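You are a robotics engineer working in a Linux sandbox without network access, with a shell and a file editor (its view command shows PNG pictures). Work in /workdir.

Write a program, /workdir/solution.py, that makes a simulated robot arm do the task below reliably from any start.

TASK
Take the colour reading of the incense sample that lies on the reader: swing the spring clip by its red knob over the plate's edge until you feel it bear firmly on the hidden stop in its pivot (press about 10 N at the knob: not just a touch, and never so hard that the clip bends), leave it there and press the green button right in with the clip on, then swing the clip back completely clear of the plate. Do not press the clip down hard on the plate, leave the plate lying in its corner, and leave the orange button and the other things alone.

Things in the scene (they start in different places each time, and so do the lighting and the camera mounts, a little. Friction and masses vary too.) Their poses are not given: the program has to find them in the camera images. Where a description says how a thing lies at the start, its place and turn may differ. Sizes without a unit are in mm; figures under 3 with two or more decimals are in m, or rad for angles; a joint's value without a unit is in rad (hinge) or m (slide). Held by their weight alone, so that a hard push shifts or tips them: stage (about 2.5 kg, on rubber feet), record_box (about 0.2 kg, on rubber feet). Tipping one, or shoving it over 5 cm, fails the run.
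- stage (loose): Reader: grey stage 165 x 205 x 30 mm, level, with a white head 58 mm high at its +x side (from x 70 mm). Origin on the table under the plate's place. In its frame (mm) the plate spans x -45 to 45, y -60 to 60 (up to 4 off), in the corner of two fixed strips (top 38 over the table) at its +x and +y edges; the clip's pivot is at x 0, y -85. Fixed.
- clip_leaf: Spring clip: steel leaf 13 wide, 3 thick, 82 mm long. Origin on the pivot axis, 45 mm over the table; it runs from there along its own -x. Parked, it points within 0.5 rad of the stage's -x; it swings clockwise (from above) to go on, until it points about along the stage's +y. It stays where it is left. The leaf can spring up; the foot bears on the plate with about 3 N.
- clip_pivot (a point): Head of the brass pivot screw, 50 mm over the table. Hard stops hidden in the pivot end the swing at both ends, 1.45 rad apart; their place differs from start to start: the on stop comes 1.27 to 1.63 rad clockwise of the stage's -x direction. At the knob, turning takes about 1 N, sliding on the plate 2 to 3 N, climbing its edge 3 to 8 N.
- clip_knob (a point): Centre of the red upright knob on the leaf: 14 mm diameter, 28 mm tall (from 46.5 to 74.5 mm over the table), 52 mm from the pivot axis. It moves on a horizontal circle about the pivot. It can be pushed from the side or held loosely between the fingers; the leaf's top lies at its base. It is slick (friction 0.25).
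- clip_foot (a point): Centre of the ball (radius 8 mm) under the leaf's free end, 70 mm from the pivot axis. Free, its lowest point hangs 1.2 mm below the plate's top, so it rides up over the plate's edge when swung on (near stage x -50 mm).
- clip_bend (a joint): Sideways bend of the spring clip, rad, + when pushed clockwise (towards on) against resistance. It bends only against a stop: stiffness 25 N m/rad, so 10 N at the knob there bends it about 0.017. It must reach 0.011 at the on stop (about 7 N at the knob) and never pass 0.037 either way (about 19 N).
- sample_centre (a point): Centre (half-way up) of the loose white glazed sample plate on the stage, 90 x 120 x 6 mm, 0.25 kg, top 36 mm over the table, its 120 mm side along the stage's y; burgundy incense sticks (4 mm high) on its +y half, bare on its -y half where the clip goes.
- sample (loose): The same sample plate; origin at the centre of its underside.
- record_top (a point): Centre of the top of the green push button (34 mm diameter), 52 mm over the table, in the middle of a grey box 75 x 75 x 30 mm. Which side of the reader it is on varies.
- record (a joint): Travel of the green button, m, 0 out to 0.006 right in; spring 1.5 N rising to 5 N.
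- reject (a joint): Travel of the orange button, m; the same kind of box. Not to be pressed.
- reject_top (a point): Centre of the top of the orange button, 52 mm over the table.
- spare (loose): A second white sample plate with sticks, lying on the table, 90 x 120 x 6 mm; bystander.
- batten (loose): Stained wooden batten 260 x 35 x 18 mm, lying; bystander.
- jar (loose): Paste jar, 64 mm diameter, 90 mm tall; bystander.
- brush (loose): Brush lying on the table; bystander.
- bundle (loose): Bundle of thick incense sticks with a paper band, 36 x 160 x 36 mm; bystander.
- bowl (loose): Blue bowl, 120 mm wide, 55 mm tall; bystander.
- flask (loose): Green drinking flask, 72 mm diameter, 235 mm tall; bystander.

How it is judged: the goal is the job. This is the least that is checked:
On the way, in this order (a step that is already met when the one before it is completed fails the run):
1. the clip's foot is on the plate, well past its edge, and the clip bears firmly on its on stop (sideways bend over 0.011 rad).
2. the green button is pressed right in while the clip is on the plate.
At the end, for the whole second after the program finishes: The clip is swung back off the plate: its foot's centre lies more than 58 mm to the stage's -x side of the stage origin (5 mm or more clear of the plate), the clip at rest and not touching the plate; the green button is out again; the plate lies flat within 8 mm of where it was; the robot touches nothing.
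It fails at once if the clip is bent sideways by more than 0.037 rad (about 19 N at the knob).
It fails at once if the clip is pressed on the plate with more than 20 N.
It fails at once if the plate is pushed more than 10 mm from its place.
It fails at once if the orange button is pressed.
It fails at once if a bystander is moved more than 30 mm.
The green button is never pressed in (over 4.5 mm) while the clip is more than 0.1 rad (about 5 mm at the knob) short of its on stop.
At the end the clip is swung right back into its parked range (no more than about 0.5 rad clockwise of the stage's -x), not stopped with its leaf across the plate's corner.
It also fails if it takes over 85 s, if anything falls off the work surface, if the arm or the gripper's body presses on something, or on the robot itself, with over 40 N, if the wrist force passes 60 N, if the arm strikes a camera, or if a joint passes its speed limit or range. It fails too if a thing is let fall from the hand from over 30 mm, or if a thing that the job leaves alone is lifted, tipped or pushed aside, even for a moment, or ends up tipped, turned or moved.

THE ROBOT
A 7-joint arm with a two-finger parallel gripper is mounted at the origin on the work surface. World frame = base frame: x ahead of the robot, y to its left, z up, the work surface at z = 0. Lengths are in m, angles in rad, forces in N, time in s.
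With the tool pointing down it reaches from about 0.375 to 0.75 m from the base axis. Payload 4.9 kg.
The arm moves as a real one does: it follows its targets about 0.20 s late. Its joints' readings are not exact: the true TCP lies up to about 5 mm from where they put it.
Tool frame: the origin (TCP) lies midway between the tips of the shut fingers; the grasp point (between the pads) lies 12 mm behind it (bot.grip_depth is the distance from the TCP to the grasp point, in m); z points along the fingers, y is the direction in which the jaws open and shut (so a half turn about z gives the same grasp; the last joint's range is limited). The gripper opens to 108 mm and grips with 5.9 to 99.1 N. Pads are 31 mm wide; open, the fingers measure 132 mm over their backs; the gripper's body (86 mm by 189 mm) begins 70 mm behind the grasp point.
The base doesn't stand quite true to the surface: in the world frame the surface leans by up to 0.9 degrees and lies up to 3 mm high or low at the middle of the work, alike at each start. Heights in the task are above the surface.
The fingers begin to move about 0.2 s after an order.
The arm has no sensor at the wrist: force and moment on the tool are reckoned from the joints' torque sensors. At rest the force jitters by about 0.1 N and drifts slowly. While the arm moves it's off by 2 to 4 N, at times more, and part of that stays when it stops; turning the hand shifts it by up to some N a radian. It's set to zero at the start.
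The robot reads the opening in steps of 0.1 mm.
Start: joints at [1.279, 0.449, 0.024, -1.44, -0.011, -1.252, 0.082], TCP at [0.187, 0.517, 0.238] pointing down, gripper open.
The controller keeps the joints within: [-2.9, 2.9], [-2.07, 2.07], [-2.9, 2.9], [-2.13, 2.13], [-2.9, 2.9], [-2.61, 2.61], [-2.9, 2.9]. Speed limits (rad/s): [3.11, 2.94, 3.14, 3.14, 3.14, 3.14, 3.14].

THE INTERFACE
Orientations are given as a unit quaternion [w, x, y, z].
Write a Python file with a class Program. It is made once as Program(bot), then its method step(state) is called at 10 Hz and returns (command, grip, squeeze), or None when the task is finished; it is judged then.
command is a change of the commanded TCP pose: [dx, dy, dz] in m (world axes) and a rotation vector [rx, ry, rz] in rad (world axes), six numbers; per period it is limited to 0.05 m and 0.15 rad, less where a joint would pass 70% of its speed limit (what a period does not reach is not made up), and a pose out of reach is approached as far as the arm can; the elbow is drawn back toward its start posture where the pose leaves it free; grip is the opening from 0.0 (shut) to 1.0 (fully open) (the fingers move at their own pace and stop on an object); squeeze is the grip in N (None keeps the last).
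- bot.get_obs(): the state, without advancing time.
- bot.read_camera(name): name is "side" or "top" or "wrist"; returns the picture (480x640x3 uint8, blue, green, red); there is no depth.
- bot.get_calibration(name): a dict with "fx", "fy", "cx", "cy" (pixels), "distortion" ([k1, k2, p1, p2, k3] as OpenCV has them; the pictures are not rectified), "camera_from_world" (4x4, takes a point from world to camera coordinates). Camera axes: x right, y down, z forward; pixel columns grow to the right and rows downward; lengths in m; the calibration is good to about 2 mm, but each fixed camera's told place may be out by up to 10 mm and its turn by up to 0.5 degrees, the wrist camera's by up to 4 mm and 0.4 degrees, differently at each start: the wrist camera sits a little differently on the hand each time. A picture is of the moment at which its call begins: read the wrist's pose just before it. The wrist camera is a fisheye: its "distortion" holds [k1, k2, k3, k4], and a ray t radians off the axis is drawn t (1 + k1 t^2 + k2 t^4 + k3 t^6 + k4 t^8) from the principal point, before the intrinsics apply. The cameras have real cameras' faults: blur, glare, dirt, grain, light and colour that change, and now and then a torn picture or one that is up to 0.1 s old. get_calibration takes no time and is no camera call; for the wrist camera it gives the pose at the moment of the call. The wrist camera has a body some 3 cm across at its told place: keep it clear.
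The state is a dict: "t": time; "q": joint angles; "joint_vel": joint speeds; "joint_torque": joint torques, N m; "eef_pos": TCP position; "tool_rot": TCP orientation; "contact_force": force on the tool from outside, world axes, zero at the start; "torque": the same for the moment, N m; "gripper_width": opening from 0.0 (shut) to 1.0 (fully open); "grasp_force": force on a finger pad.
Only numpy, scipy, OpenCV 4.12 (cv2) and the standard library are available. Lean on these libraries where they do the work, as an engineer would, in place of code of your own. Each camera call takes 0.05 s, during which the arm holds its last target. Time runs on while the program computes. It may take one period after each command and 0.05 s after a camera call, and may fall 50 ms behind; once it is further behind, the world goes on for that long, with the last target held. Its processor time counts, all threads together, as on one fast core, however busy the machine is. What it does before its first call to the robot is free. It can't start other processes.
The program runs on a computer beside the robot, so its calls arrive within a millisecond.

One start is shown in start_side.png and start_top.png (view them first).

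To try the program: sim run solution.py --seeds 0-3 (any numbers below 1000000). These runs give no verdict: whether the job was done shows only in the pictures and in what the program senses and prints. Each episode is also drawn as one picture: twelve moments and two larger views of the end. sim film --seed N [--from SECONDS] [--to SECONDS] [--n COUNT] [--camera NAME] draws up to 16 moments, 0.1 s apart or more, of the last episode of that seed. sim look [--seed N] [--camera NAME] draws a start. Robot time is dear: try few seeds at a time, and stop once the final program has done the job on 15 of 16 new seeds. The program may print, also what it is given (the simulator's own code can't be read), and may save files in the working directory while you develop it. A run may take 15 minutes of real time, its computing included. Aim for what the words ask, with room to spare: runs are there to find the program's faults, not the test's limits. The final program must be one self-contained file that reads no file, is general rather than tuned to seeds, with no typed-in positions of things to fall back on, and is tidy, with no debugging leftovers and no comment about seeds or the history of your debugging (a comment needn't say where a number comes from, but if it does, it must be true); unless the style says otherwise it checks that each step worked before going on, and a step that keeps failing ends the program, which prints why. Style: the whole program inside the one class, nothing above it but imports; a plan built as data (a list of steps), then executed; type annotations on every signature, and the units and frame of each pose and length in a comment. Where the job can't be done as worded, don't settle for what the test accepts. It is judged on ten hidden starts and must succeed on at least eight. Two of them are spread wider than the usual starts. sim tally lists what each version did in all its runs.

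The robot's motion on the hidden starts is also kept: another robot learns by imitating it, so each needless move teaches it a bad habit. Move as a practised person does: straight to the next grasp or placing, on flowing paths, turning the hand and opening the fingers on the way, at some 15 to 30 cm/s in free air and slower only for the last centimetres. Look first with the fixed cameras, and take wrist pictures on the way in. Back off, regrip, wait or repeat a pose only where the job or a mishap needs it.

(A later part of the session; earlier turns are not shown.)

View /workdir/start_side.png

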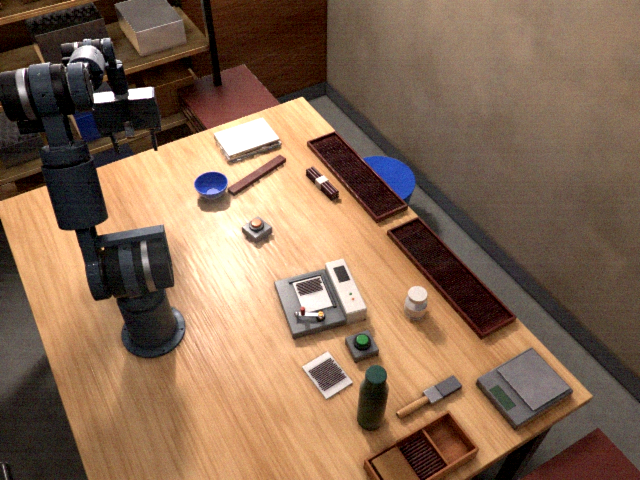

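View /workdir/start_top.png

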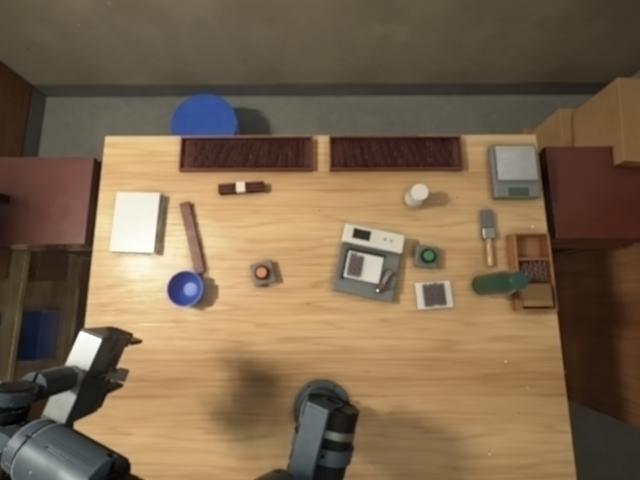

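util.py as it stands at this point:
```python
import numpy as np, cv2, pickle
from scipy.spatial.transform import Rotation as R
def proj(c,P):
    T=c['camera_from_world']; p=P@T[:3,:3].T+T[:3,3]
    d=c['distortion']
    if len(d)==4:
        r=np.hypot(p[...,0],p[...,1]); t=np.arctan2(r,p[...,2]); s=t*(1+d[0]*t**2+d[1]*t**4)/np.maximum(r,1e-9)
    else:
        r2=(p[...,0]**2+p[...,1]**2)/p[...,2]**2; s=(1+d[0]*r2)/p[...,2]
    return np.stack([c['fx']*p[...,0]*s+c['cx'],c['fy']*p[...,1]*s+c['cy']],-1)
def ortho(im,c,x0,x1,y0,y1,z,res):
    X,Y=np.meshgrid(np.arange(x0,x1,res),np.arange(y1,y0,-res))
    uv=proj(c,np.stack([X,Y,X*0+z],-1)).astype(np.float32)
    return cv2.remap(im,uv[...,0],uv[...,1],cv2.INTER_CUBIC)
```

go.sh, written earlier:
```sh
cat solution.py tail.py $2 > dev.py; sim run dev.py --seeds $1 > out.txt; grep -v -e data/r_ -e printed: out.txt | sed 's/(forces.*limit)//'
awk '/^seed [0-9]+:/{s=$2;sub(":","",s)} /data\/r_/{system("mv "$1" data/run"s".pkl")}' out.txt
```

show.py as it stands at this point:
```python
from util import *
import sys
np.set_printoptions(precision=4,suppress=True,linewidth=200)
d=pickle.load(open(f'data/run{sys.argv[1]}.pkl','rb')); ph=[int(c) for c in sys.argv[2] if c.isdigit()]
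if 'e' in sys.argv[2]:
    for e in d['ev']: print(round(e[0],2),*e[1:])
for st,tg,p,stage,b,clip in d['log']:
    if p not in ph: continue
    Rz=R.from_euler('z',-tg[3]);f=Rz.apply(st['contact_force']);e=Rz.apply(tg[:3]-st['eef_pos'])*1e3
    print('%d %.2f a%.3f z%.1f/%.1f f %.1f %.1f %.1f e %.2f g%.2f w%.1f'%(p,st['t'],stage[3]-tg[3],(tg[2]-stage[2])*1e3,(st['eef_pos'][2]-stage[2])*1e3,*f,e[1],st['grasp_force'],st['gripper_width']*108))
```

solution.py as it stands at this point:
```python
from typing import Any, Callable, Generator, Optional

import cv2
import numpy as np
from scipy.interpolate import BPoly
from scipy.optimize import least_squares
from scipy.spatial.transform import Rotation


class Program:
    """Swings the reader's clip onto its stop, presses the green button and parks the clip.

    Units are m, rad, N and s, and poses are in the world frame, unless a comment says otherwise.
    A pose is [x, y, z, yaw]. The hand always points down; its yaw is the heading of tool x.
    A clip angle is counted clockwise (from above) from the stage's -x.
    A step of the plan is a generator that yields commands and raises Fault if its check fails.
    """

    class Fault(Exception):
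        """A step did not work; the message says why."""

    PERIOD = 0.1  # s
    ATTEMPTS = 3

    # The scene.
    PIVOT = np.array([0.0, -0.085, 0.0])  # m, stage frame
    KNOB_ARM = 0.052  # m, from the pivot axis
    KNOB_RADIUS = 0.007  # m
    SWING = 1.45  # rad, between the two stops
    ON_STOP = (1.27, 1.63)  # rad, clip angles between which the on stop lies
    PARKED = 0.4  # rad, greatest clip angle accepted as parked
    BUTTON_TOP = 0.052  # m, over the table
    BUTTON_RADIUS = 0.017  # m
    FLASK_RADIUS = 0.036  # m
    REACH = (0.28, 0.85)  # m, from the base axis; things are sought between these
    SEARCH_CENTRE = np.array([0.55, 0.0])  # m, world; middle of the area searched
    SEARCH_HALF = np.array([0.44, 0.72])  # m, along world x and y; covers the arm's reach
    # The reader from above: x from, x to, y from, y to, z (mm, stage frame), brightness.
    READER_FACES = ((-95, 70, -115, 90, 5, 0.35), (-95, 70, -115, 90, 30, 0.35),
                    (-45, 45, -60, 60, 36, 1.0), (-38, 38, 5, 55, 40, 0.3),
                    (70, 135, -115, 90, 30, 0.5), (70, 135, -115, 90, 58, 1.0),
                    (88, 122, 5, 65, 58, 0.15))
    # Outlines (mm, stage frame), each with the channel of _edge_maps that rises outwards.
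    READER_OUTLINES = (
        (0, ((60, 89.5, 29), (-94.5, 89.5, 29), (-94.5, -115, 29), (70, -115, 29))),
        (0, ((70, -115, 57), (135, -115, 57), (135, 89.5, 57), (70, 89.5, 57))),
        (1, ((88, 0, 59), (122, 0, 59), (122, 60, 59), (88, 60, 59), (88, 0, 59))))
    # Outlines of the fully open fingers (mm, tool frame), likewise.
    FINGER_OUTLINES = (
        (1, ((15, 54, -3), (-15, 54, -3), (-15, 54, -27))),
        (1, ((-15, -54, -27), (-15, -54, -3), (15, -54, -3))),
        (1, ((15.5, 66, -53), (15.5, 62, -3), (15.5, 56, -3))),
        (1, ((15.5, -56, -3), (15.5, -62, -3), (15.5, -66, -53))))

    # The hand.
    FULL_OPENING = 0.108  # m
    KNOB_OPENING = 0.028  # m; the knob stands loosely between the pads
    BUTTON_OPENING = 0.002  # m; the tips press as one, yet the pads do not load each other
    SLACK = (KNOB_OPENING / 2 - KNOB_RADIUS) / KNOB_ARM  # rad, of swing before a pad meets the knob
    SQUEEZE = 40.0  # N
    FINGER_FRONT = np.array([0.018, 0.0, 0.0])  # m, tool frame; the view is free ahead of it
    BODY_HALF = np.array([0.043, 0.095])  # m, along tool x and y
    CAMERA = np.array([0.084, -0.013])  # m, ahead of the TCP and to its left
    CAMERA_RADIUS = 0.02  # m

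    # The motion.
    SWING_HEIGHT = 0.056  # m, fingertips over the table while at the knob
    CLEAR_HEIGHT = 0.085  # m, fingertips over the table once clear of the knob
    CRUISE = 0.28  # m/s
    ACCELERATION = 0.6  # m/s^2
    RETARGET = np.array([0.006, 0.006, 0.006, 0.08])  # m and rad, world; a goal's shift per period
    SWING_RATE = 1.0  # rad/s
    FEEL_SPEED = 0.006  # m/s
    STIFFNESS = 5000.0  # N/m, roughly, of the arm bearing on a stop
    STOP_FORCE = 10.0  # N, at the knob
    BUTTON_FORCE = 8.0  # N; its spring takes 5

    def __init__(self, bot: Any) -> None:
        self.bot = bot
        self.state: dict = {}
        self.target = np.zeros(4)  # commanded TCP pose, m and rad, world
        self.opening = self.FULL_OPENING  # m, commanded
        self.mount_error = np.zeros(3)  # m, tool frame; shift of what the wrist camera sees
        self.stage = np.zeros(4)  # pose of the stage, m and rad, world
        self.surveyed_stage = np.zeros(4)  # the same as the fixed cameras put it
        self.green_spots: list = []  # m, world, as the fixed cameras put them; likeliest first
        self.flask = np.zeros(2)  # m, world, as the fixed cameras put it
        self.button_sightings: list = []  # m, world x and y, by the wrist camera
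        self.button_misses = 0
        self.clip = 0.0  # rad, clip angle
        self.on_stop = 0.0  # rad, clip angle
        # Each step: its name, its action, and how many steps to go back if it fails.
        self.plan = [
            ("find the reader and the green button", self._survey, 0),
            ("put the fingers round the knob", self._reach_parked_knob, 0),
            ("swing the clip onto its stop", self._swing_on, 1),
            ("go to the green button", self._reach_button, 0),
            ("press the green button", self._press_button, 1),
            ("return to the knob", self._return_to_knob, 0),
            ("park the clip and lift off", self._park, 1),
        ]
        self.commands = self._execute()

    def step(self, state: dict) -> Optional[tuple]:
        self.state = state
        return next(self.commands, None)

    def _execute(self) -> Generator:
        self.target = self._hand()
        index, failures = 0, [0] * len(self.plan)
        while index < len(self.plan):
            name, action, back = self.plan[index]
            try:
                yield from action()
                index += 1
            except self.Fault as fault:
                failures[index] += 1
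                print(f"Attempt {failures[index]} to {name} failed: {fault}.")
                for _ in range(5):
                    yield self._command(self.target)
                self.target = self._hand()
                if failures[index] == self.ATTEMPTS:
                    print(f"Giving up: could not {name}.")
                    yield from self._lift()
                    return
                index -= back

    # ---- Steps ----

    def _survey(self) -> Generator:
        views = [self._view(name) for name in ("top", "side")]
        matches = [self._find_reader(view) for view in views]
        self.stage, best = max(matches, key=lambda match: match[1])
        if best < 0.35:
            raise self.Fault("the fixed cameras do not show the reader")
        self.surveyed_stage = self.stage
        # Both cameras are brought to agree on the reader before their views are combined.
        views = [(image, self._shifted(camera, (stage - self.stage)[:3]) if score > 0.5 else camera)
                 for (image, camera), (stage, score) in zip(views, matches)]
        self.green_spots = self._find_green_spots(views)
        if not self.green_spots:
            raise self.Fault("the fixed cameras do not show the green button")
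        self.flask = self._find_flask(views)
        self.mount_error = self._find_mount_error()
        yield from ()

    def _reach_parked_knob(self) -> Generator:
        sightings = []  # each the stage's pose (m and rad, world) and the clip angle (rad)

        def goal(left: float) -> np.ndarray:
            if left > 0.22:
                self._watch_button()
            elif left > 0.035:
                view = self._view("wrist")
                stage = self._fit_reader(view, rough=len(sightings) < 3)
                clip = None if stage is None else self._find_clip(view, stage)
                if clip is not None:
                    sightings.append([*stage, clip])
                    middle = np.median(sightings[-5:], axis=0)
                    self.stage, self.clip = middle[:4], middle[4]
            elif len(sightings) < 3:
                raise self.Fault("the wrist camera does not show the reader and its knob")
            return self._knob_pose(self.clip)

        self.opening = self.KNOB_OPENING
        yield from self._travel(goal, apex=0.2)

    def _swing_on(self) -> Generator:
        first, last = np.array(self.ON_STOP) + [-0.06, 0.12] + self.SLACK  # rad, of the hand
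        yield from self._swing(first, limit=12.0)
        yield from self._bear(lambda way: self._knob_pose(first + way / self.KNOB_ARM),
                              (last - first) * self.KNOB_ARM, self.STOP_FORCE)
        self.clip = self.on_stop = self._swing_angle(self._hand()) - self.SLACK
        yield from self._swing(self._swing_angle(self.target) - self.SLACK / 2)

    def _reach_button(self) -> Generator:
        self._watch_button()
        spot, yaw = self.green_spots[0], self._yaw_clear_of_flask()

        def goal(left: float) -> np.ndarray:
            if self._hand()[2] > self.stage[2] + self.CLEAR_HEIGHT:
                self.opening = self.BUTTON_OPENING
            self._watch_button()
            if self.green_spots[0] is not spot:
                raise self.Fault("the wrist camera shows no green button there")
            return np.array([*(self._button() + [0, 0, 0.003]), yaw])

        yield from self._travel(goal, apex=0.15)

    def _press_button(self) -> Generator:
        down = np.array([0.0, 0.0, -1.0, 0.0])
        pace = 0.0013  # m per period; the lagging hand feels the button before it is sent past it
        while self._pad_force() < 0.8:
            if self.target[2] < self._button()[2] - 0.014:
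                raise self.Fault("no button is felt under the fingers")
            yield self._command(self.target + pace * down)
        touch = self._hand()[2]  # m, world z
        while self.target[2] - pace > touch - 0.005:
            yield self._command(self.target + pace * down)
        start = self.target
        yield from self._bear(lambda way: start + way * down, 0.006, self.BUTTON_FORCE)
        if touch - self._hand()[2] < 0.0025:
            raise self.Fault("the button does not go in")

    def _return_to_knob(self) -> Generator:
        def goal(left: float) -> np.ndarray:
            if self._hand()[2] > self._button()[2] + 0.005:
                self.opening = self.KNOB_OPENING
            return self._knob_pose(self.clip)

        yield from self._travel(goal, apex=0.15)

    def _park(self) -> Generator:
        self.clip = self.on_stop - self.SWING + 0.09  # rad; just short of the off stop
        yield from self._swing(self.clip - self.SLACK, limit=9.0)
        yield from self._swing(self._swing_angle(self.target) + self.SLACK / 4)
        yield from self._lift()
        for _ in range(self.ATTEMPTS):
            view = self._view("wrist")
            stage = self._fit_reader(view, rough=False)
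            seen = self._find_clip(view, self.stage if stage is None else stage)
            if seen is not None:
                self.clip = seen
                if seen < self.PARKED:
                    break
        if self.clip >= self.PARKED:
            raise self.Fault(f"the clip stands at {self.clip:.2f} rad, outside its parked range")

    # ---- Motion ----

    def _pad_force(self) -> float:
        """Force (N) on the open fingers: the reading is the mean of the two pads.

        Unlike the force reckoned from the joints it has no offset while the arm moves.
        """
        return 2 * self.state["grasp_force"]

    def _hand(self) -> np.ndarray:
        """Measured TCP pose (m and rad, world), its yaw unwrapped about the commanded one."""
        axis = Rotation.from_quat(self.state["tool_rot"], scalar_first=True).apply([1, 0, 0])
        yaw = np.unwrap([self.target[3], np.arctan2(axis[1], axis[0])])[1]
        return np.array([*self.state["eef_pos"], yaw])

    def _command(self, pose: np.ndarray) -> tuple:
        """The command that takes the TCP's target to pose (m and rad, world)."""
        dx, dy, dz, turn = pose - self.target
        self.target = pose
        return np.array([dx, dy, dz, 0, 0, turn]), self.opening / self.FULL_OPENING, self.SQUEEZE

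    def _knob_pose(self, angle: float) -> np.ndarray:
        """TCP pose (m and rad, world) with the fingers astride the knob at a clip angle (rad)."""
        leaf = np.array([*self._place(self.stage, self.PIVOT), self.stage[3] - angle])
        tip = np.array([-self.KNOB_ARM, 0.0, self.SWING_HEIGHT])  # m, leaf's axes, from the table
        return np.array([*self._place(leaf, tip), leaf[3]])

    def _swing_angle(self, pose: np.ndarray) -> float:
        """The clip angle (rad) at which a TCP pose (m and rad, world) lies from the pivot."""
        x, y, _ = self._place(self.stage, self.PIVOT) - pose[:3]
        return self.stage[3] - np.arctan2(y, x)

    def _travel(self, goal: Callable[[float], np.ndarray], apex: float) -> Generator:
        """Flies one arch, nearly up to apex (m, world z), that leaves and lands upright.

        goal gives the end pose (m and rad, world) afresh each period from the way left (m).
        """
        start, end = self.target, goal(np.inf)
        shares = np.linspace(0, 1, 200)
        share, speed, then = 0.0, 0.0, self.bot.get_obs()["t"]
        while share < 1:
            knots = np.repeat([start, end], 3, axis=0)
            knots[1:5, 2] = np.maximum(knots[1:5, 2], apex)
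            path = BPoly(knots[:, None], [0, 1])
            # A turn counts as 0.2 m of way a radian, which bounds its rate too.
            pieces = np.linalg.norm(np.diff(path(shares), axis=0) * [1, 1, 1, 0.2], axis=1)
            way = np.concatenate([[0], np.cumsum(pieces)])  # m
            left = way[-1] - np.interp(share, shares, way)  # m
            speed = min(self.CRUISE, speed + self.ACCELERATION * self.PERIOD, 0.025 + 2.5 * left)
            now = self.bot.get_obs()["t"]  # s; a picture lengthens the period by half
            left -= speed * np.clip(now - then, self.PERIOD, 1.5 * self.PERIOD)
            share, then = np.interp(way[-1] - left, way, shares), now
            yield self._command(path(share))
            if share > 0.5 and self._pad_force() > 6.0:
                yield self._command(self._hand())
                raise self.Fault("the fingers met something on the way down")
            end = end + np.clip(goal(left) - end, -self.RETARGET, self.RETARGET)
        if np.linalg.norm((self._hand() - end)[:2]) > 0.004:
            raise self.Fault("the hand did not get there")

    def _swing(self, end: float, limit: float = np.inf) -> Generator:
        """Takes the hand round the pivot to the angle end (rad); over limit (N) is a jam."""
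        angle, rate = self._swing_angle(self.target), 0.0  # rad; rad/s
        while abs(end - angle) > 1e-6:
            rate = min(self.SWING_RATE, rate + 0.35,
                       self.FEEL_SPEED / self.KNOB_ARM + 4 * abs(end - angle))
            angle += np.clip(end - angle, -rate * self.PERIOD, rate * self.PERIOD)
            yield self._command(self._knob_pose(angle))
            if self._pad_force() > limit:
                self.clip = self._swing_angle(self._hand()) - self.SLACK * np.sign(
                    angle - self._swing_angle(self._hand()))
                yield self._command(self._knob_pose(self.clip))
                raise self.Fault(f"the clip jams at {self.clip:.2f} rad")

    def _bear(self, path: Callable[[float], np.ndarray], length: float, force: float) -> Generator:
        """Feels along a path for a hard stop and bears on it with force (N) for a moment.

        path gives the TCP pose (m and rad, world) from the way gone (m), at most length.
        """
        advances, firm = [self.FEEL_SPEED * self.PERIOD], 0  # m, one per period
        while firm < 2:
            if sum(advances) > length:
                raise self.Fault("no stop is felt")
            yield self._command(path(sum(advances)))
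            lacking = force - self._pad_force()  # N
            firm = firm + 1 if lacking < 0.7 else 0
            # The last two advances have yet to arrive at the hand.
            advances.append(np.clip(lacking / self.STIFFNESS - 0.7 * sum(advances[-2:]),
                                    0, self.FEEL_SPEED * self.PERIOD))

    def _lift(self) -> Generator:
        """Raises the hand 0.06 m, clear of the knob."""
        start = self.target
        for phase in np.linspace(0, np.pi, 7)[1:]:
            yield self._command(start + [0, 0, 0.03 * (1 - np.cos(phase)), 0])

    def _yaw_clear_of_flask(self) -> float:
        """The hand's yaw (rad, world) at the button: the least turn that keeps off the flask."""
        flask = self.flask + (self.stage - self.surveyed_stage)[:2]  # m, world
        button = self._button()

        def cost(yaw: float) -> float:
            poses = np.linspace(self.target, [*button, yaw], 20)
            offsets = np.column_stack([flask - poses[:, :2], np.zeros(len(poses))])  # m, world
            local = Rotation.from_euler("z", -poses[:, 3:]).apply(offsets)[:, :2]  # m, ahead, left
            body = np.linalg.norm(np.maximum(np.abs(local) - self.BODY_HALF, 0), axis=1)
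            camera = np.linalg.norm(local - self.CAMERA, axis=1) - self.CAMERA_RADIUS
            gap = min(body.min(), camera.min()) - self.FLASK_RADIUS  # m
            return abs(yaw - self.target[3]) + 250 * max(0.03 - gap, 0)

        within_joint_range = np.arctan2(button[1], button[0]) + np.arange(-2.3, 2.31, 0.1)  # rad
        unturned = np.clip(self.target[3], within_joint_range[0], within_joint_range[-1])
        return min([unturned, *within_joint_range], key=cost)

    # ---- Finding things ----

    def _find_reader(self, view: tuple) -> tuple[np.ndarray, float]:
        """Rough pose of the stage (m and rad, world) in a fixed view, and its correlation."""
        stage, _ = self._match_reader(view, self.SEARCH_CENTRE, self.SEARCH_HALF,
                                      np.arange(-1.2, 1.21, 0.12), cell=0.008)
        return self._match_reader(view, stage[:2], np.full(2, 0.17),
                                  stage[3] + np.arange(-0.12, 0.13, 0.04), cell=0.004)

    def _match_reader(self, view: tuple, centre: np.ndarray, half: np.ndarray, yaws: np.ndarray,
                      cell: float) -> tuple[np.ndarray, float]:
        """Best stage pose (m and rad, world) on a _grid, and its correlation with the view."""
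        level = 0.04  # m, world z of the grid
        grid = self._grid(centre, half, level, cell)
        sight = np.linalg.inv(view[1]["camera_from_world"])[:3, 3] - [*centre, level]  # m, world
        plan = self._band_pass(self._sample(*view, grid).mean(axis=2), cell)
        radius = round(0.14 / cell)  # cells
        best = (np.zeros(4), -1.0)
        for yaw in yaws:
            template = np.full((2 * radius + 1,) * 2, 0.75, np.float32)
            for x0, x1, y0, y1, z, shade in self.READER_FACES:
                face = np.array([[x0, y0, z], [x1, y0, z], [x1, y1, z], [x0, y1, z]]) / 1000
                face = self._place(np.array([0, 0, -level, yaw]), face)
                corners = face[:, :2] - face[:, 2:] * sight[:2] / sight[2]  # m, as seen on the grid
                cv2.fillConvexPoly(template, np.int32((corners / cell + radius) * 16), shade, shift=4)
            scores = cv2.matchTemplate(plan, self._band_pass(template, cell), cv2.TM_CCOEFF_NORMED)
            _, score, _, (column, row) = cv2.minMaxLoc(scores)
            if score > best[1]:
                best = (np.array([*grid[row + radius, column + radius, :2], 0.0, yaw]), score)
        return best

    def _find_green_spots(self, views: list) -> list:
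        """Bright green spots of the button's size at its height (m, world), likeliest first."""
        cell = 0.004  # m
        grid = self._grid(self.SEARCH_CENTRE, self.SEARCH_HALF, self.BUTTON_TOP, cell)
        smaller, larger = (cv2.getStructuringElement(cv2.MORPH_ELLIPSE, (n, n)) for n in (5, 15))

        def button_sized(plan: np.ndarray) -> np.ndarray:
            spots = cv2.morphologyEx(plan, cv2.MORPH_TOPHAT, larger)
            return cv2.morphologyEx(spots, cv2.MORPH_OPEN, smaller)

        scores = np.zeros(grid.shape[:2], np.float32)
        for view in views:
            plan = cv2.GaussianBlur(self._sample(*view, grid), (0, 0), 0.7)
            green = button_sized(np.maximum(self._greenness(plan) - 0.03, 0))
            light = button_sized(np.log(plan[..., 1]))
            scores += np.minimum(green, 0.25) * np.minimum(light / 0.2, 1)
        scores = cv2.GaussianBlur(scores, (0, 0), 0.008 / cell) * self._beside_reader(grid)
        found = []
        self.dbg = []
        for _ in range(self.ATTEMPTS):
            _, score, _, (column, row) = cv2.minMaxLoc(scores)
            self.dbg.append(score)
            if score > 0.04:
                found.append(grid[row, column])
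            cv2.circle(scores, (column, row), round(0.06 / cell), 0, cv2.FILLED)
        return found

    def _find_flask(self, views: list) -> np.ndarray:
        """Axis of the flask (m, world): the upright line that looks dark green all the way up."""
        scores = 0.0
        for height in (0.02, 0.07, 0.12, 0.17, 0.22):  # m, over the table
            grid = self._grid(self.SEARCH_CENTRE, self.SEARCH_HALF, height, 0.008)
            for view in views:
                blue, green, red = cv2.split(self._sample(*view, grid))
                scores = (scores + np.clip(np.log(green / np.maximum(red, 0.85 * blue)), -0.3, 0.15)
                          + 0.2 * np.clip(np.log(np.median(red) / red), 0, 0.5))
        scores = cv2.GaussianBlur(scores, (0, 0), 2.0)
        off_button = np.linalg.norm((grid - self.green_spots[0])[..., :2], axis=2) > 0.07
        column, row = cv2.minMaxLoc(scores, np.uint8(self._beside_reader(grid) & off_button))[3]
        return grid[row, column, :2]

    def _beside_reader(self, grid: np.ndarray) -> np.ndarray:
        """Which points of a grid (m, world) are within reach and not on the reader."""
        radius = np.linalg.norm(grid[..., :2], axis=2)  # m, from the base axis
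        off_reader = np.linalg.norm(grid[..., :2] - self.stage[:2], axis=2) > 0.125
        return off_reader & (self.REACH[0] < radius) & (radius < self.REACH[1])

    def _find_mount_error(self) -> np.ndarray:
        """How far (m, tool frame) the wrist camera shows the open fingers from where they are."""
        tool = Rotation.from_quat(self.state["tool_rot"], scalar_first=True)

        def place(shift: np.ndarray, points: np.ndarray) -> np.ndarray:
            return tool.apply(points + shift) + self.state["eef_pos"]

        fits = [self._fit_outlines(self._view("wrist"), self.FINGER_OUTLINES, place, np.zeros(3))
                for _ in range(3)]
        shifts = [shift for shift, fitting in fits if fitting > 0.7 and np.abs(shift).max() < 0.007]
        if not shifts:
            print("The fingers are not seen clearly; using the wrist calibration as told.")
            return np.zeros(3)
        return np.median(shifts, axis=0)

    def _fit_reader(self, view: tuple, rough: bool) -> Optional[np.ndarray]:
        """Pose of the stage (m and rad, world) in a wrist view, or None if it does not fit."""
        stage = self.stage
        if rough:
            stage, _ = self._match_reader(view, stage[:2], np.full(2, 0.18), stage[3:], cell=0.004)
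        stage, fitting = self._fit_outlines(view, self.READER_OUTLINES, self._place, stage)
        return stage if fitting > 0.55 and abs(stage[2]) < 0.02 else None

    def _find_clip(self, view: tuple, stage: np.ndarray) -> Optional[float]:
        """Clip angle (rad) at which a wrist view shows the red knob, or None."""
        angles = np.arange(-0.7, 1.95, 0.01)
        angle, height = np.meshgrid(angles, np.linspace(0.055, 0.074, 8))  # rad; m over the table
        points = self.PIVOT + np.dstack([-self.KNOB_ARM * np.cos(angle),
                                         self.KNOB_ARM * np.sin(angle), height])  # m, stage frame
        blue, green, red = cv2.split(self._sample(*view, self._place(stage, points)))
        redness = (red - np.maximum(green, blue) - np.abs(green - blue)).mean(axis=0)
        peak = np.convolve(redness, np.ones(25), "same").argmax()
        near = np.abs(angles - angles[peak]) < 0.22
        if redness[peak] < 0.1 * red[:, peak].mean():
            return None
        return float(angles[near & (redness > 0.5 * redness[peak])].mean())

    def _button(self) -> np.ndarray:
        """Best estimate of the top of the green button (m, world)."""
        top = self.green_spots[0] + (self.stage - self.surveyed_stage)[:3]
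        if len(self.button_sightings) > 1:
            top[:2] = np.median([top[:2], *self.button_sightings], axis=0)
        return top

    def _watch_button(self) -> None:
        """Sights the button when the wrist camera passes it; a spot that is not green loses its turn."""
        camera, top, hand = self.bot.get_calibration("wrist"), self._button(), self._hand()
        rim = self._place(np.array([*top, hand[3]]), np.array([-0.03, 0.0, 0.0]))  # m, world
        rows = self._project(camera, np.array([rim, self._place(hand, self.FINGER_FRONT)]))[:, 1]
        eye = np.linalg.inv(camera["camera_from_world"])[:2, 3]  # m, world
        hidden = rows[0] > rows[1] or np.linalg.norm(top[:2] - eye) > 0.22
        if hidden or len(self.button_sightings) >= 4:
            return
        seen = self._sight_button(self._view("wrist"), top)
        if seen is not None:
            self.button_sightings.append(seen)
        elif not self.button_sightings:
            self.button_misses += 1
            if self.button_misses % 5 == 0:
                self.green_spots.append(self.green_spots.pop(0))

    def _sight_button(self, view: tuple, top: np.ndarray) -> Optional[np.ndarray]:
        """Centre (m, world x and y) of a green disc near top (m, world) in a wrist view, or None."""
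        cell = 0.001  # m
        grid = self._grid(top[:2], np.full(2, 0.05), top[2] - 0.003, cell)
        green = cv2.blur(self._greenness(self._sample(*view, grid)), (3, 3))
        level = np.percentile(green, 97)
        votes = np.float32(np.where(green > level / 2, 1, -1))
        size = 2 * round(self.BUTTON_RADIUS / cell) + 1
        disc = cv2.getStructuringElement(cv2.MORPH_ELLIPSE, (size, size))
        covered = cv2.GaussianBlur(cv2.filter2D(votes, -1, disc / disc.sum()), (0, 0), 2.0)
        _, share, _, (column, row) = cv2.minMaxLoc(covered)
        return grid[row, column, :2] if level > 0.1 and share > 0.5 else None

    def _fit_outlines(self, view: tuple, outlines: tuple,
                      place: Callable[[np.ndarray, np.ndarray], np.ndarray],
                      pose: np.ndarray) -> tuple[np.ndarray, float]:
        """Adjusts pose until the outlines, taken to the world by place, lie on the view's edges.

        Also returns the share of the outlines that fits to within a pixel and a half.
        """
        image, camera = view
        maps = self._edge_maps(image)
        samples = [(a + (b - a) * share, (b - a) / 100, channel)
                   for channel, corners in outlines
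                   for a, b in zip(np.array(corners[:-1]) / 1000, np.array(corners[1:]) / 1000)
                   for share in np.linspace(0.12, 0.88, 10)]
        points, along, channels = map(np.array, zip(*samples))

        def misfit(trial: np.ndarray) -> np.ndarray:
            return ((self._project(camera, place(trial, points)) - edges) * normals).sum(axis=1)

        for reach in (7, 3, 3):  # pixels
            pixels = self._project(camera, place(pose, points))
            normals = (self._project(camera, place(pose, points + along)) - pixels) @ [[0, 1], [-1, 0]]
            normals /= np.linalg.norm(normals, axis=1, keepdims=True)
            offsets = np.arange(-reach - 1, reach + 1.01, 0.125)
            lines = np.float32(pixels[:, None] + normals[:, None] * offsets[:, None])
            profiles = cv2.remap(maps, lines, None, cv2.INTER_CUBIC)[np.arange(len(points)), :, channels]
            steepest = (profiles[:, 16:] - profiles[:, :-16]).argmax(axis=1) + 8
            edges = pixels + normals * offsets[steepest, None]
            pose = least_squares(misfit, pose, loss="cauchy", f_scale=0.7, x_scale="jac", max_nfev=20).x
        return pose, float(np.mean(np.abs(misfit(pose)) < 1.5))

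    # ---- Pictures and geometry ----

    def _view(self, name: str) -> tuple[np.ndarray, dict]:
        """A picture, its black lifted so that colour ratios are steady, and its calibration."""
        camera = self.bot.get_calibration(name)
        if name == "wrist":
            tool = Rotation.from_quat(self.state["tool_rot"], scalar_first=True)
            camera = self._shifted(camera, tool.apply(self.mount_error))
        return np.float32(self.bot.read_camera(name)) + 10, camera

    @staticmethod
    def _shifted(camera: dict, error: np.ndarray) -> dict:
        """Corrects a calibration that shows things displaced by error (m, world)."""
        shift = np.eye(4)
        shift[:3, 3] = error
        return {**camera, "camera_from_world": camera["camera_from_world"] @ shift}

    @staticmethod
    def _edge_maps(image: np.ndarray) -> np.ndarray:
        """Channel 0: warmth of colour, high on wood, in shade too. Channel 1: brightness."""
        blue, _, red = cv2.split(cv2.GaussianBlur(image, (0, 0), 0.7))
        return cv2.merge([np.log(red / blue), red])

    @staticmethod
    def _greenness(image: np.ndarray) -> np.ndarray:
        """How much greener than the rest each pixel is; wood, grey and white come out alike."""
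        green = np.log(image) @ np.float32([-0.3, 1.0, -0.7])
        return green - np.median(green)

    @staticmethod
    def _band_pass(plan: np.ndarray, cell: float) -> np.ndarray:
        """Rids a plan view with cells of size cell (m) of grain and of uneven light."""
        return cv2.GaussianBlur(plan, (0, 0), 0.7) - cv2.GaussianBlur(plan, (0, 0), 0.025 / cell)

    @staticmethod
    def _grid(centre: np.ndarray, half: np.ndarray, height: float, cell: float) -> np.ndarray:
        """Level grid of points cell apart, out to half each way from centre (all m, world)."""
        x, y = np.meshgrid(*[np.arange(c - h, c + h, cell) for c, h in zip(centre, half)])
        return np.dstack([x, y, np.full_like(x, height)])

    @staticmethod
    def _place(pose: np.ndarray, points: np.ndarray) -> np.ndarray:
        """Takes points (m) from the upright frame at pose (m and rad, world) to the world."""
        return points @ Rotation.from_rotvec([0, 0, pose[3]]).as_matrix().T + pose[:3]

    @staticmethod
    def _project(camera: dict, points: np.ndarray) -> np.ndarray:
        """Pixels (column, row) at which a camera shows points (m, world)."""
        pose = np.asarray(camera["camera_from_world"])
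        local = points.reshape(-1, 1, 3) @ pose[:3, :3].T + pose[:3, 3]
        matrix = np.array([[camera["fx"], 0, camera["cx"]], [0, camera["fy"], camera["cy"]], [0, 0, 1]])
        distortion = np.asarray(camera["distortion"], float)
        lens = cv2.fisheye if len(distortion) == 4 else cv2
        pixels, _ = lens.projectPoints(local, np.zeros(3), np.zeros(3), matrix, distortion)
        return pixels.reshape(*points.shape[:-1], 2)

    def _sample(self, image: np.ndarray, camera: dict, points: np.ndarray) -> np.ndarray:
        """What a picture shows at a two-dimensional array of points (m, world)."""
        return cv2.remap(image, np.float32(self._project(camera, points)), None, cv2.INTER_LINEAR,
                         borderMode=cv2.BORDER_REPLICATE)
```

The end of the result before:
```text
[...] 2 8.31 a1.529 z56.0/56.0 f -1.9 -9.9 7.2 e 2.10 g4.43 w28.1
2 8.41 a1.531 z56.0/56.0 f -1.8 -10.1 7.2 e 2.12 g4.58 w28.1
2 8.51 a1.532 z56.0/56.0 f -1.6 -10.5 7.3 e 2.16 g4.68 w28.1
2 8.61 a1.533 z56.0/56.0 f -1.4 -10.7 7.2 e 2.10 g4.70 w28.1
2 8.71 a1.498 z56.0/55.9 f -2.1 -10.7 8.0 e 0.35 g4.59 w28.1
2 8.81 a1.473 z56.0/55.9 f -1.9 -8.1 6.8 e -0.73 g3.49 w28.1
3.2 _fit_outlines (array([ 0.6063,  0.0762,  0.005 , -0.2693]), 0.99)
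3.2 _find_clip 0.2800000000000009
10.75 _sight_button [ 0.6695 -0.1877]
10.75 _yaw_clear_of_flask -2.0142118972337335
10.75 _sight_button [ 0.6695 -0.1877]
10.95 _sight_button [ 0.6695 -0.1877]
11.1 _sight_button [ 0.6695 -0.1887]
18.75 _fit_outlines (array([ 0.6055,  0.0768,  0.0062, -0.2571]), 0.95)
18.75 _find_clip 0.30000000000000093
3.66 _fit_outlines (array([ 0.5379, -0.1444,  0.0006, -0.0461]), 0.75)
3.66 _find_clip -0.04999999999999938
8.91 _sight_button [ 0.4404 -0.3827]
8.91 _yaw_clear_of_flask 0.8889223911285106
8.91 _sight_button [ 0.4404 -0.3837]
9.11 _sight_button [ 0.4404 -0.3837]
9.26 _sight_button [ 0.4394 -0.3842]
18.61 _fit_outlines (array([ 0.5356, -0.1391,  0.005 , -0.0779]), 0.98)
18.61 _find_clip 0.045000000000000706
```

```bash
cd /workdir; python3 show.py 25 e | head -32; cat > ov.py <<'E'
from util import *
from solution import Program as P
import sys
d=pickle.load(open(f'data/run{sys.argv[1]}.pkl','rb'));L=[]
for t,n,r in d['ev']:
    if n!='_fit_outlines' or t==0: continue
    _,im,c,st=[p for p in d['pics'] if p[3]['t']==t][0]
    o=cv2.resize(im[60:310,150:450],None,fx=2,fy=2,interpolation=cv2.INTER_CUBIC)
    sh=R.from_quat(st['tool_rot'],scalar_first=True).apply(d['mount'])
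    for _,C in P.READER_OUTLINES:
        C=np.array(C)/1e3
        for a,b in zip(C,C[1:]):
            for u in proj(c,P._place(r[0],np.linspace(a,b,8))+sh): cv2.circle(o,tuple(((u-[150,60]+.5)*2).astype(int)),1,(0,0,255),-1)
    cv2.putText(o,'%.2f %.2f'%(t,r[1]),(5,20),0,.6,(0,255,255));L.append(o)
L=(L+[o*0]*9)[:9];cv2.imwrite('a.png',np.vstack([np.hstack(L[i:i+3]) for i in(0,3,6)]))
E
python3 ov.py 25; sim film --seed 25 --from 9.5 --to 15.5 --n 12
```

View /workdir/a.png

View /workdir/pics/film_51_25.png

```text
0.0 _match_reader (array([ 0.526, -0.136,  0.   , -0.12 ]), 0.6262221932411194)
0.0 _match_reader (array([ 0.528, -0.138,  0.   , -0.08 ]), 0.67979496717453)
0.0 _match_reader (array([ 0.542, -0.128,  0.   , -0.12 ]), 0.49427977204322815)
0.0 _match_reader (array([ 0.544, -0.13 ,  0.   , -0.08 ]), 0.5530370473861694)
0.0 _find_green_spots [array([ 0.43 , -0.376,  0.052]), array([0.742, 0.34 , 0.052]), array([0.654, 0.472, 0.052])]
0.0 _find_flask [ 0.382 -0.48 ]
0.0 _fit_outlines (array([-0.001 , -0.0021, -0.0003]), 1.0)
0.0 _fit_outlines (array([-0.001 , -0.0021, -0.0003]), 0.9875)
0.0 _fit_outlines (array([-0.001 , -0.0021, -0.0003]), 0.9875)
3.06 _match_reader (array([ 0.54 , -0.146,  0.   , -0.08 ]), 0.6074866056442261)
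3.06 _fit_outlines (array([ 0.5363, -0.1397,  0.0022, -0.104 ]), 0.86)
3.06 _find_clip 0.005000000000000671
3.21 _match_reader (array([ 0.5403, -0.1437,  0.    , -0.104 ]), 0.6339722871780396)
3.21 _fit_outlines (array([ 0.5363, -0.1396,  0.0023, -0.1017]), 0.93)
3.21 _find_clip -0.044999999999999374
3.36 _match_reader (array([ 0.5403, -0.1436,  0.    , -0.1029]), 0.6246218681335449)
3.36 _fit_outlines (array([ 0.5367, -0.1398,  0.0025, -0.102 ]), 0.96)
3.36 _find_clip -0.0649999999999994
3.51 _fit_outlines (array([ 0.5364, -0.1397,  0.0023, -0.0996]), 0.99)
3.51 _find_clip -0.07499999999999943
3.66 _fit_outlines (array([ 0.5379, -0.1444,  0.0006, -0.0461]), 0.75)
3.66 _find_clip -0.04999999999999938
8.91 _sight_button [ 0.4404 -0.3827]
8.91 _yaw_clear_of_flask 0.8889223911285106
8.91 _sight_button [ 0.4404 -0.3837]
9.11 _sight_button [ 0.4404 -0.3837]
9.26 _sight_button [ 0.4394 -0.3842]
18.61 _fit_outlines (array([ 0.5356, -0.1391,  0.005 , -0.0779]), 0.98)
18.61 _find_clip 0.045000000000000706
picture: /workdir/pics/part_1_25.png
```

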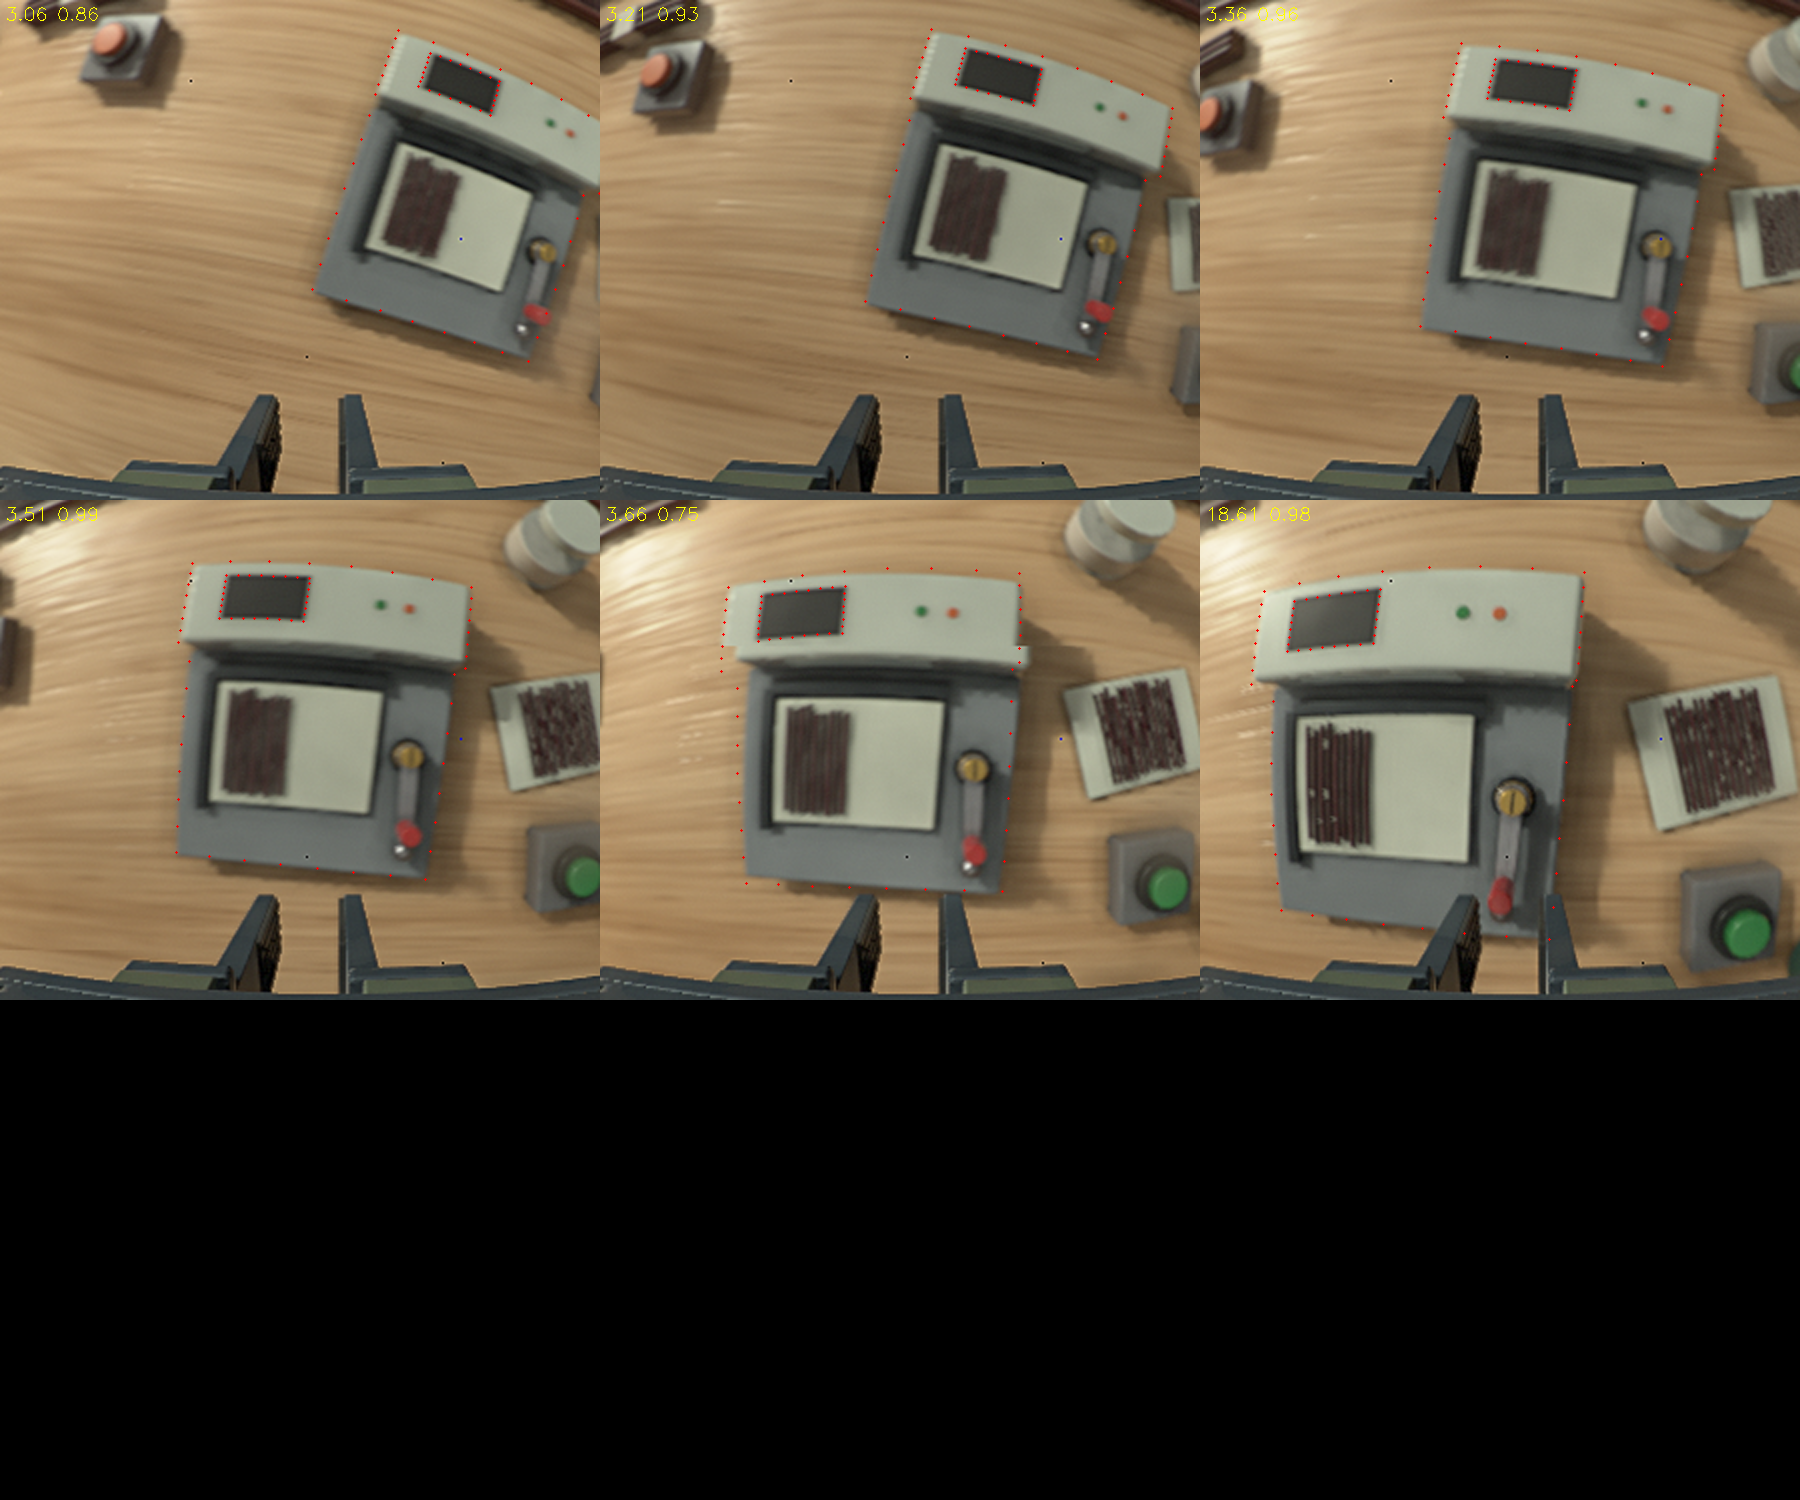

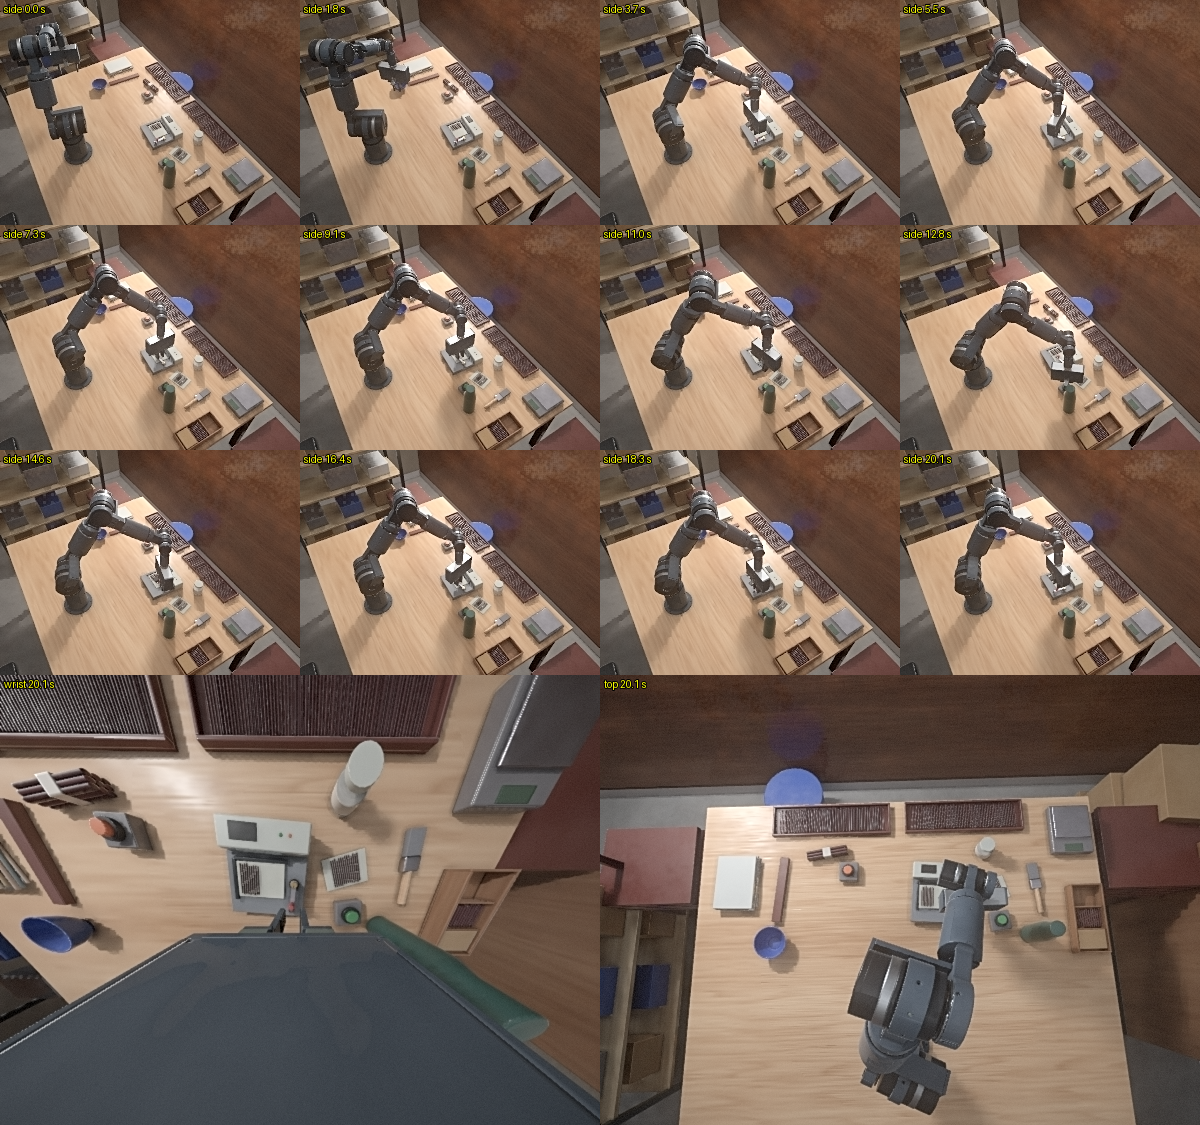

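```bash
cd /workdir; cat > edit.py <<'E'
s=open('solution.py').read()
def rep(a,b):
    global s
    assert a in s,a; s=s.replace(a,b)
rep("        self.dbg = []\n","");rep("            self.dbg.append(score)\n","")
rep("elif left > 0.035:","elif left > 0.022:")
rep("np.linspace(0.055, 0.074, 8)","np.linspace(0.05, 0.073, 8)")
rep("fitting > 0.55","fitting > 0.6")
rep("FEEL_SPEED = 0.006","FEEL_SPEED = 0.008")
rep("    STIFFNESS = 5000.0  # N/m, roughly, of the arm bearing on a stop\n","")
rep("self.STOP_FORCE)","self.STOP_FORCE, stiffness=3000.0)")
rep("0.006, self.BUTTON_FORCE)","0.006, self.BUTTON_FORCE,\n                              stiffness=6000.0)")
rep("length: float, force: float) -> Generator:","length: float, force: float,\n              stiffness: float) -> Generator:")
rep("at most length.\n","at most length.\n        stiffness (N/m) is roughly that of the arm and the stop together.\n")
rep('''            lacking = force - self._pad_force()  # N
            firm = firm + 1 if lacking < 0.7 else 0
''','''            firm = firm + 1 if self._pad_force() > 0.97 * force else 0
            lacking = 1.1 * force - self._pad_force()  # N; aims a little high so as not to creep
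''')
rep("self.STIFFNESS","stiffness")
rep("+ self.SLACK / 4)","+ self.SLACK / 2)")
rep('''        self._watch_button()
        spot, yaw = self.green_spots[0], self._yaw''','''        spot, yaw = self.spot, self._yaw''')
rep('''            if self.green_spots[0] is not spot:
''','''            if left < 0.1 and not self.button_sightings:
                self.spot = 0  # Only the likeliest spot is trusted without a closer sighting.
            if self.spot != spot:
''')
rep("self.green_spots.append(self.green_spots.pop(0))","self.spot = (self.spot + 1) % len(self.green_spots)")
rep("top = self.green_spots[0] +","top = self.green_spots[self.spot] +")
rep("        self.flask = np.zeros(2)","        self.spot = 0  # which of them is taken for the button\n        self.flask = np.zeros(2)")
rep('"""Sights the button when the wrist camera passes it; a spot that is not green loses its turn."""','"""Sights the button as the wrist camera passes it; gives up a spot that is not green."""')
rep("        yield from ()\n","        yield from ()  # The arm need not move for this step.\n")
open('solution.py','w').write(s)
E
python3 edit.py
cat > summ.py <<'E'
from util import *
from solution import Program as P
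import sys
np.set_printoptions(precision=1,suppress=True,linewidth=200)
PL=((1,((-45,60,36),(45,60,36),(45,-60,36),(-45,-60,36),(-45,60,36))),)
for s in sys.argv[1:]:
    d=pickle.load(open(f'data/run{s}.pkl','rb'));L=d['log'];p=P(None);stage=L[-1][3]
    ph=lambda k:[l for l in L if l[2]==k]
    F=lambda ls:np.array([2*l[0]['grasp_force'] for l in ls])
    b=ph(4)+ph(5)[:4];fb=F(b);z=np.array([l[0]['eef_pos'][2] for l in b])-stage[2];i=np.argmax(fb>1.6);top=z[i]+(fb[i]-1.5)/3.5*.006
    W=[q for q in d['pics'] if q[0]=='wrist'];t1=ph(1)[-1][0]['t']
    def plate(q):
        v=(np.float32(q[1])+10,P._shifted(q[2],R.from_quat(q[3]['tool_rot'],scalar_first=True).apply(d['mount'])))
        a,_=p._fit_outlines(v,P.READER_OUTLINES,P._place,stage)
        c,_=p._fit_outlines(v,PL,lambda x,Q:P._place(a,P._place(np.array([x[0],x[1],0,x[2]]),Q)),np.zeros(3));return a,c[:2]*1e3
    (a0,c0),(a1,c1)=plate([q for q in W if q[3]['t']<=t1][-1]),plate(W[-1])
    fits=[e[2][1] for e in d['ev'] if e[1]=='_fit_outlines' and 0<e[0]<=t1]
    cl=[e[2] for e in d['ev'] if e[1]=='_find_clip'];sb=[e[2] is not None for e in d['ev'] if e[1]=='_sight_button']
    print(s,'T%.1f on%.2f slide%.1f stopF%.1f | btn top%.1f trav%.1f F%.1f seen%d/%d d'%(L[-1][0]['t'],d['on'],np.median(F(ph(2))),F(ph(2)+ph(3)).max(),top*1e3,(top-z.min())*1e3,fb.max(),sum(sb),len(sb)),(L[-1][4]-d['fixed'])[:2]*1e3,
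      '| backF%.1f end%.2f plate'%(F(ph(6)).max(),cl[-1] or 9),c1-c0,'stage',(a1-a0)[:2]*1e3,'fits %d %.2f none%d q7 %.1f'%(len(fits),np.median(fits),sum(c is None for c in cl),max(abs(l[0]['q'][6]) for l in L)))
E
bash go.sh 5-7;bash go.sh 9;bash go.sh 26; python3 summ.py 5 6 7 9 26
```

```text
seed 5: ran (16.36 s, 0.16 s of it while the program computed)
  peaks : {'wrist_N': 15.7, 'joint_speed': 0.31}
seed 6: ran (17.9 s, 0.15 s of it while the program computed)
  peaks : {'wrist_N': 16.9, 'joint_speed': 0.31}
seed 7: ran (17.12 s, 0.17 s of it while the program computed)
  peaks : {'wrist_N': 16.68, 'joint_speed': 0.32}
seed 5 drawn, picture: /workdir/pics/film_54_5.png
seed 6 drawn, picture: /workdir/pics/film_54_6.png
seed 7 drawn, picture: /workdir/pics/film_54_7.png
3 run
seed 9: ran (16.65 s, 0.15 s of it while the program computed)
  peaks : {'wrist_N': 17.12, 'joint_speed': 0.32}
seed 9 drawn, picture: /workdir/pics/film_55_9.png
1 run
seed 26: ran (18.08 s, 0.13 s of it while the program computed)
  peaks : {'wrist_N': 16.54, 'joint_speed': 0.31}
seed 26 drawn, picture: /workdir/pics/film_56_26.png
1 run
5 T14.9 on1.34 slide1.8 stopF10.2 | btn top51.4 trav6.0 F15.7 seen4/4 d [-1. -1.] | backF2.0 end0.02 plate [1.6 0.3] stage [-0.3  0.3] fits 6 0.88 none0 q7 1.6
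6 T16.4 on1.58 slide2.2 stopF10.8 | btn top53.0 trav6.0 F17.0 seen4/4 d [-1.  0.] | backF2.1 end0.24 plate [ 0.  -0.1] stage [0.  0.6] fits 5 0.99 none0 q7 1.8
7 T15.7 on1.47 slide1.9 stopF10.6 | btn top53.8 trav6.0 F16.7 seen4/4 d [ 0.  -0.5] | backF2.0 end0.14 plate [1.9 1.1] stage [-0.   0.9] fits 5 0.94 none0 q7 1.2
9 T15.2 on1.34 slide1.8 stopF10.2 | btn top52.0 trav6.0 F17.1 seen4/4 d [ 5.1 -1.9] | backF2.1 end0.02 plate [0.7 0.3] stage [0.  0.1] fits 6 0.98 none0 q7 1.7
26 T16.6 on1.55 slide2.0 stopF10.5 | btn top53.3 trav6.0 F14.7 seen4/4 d [ 6.2 -2.7] | backF2.0 end0.21 plate [0.8 0.5] stage [0.2 0.5] fits 5 1.00 none0 q7 2.1
```

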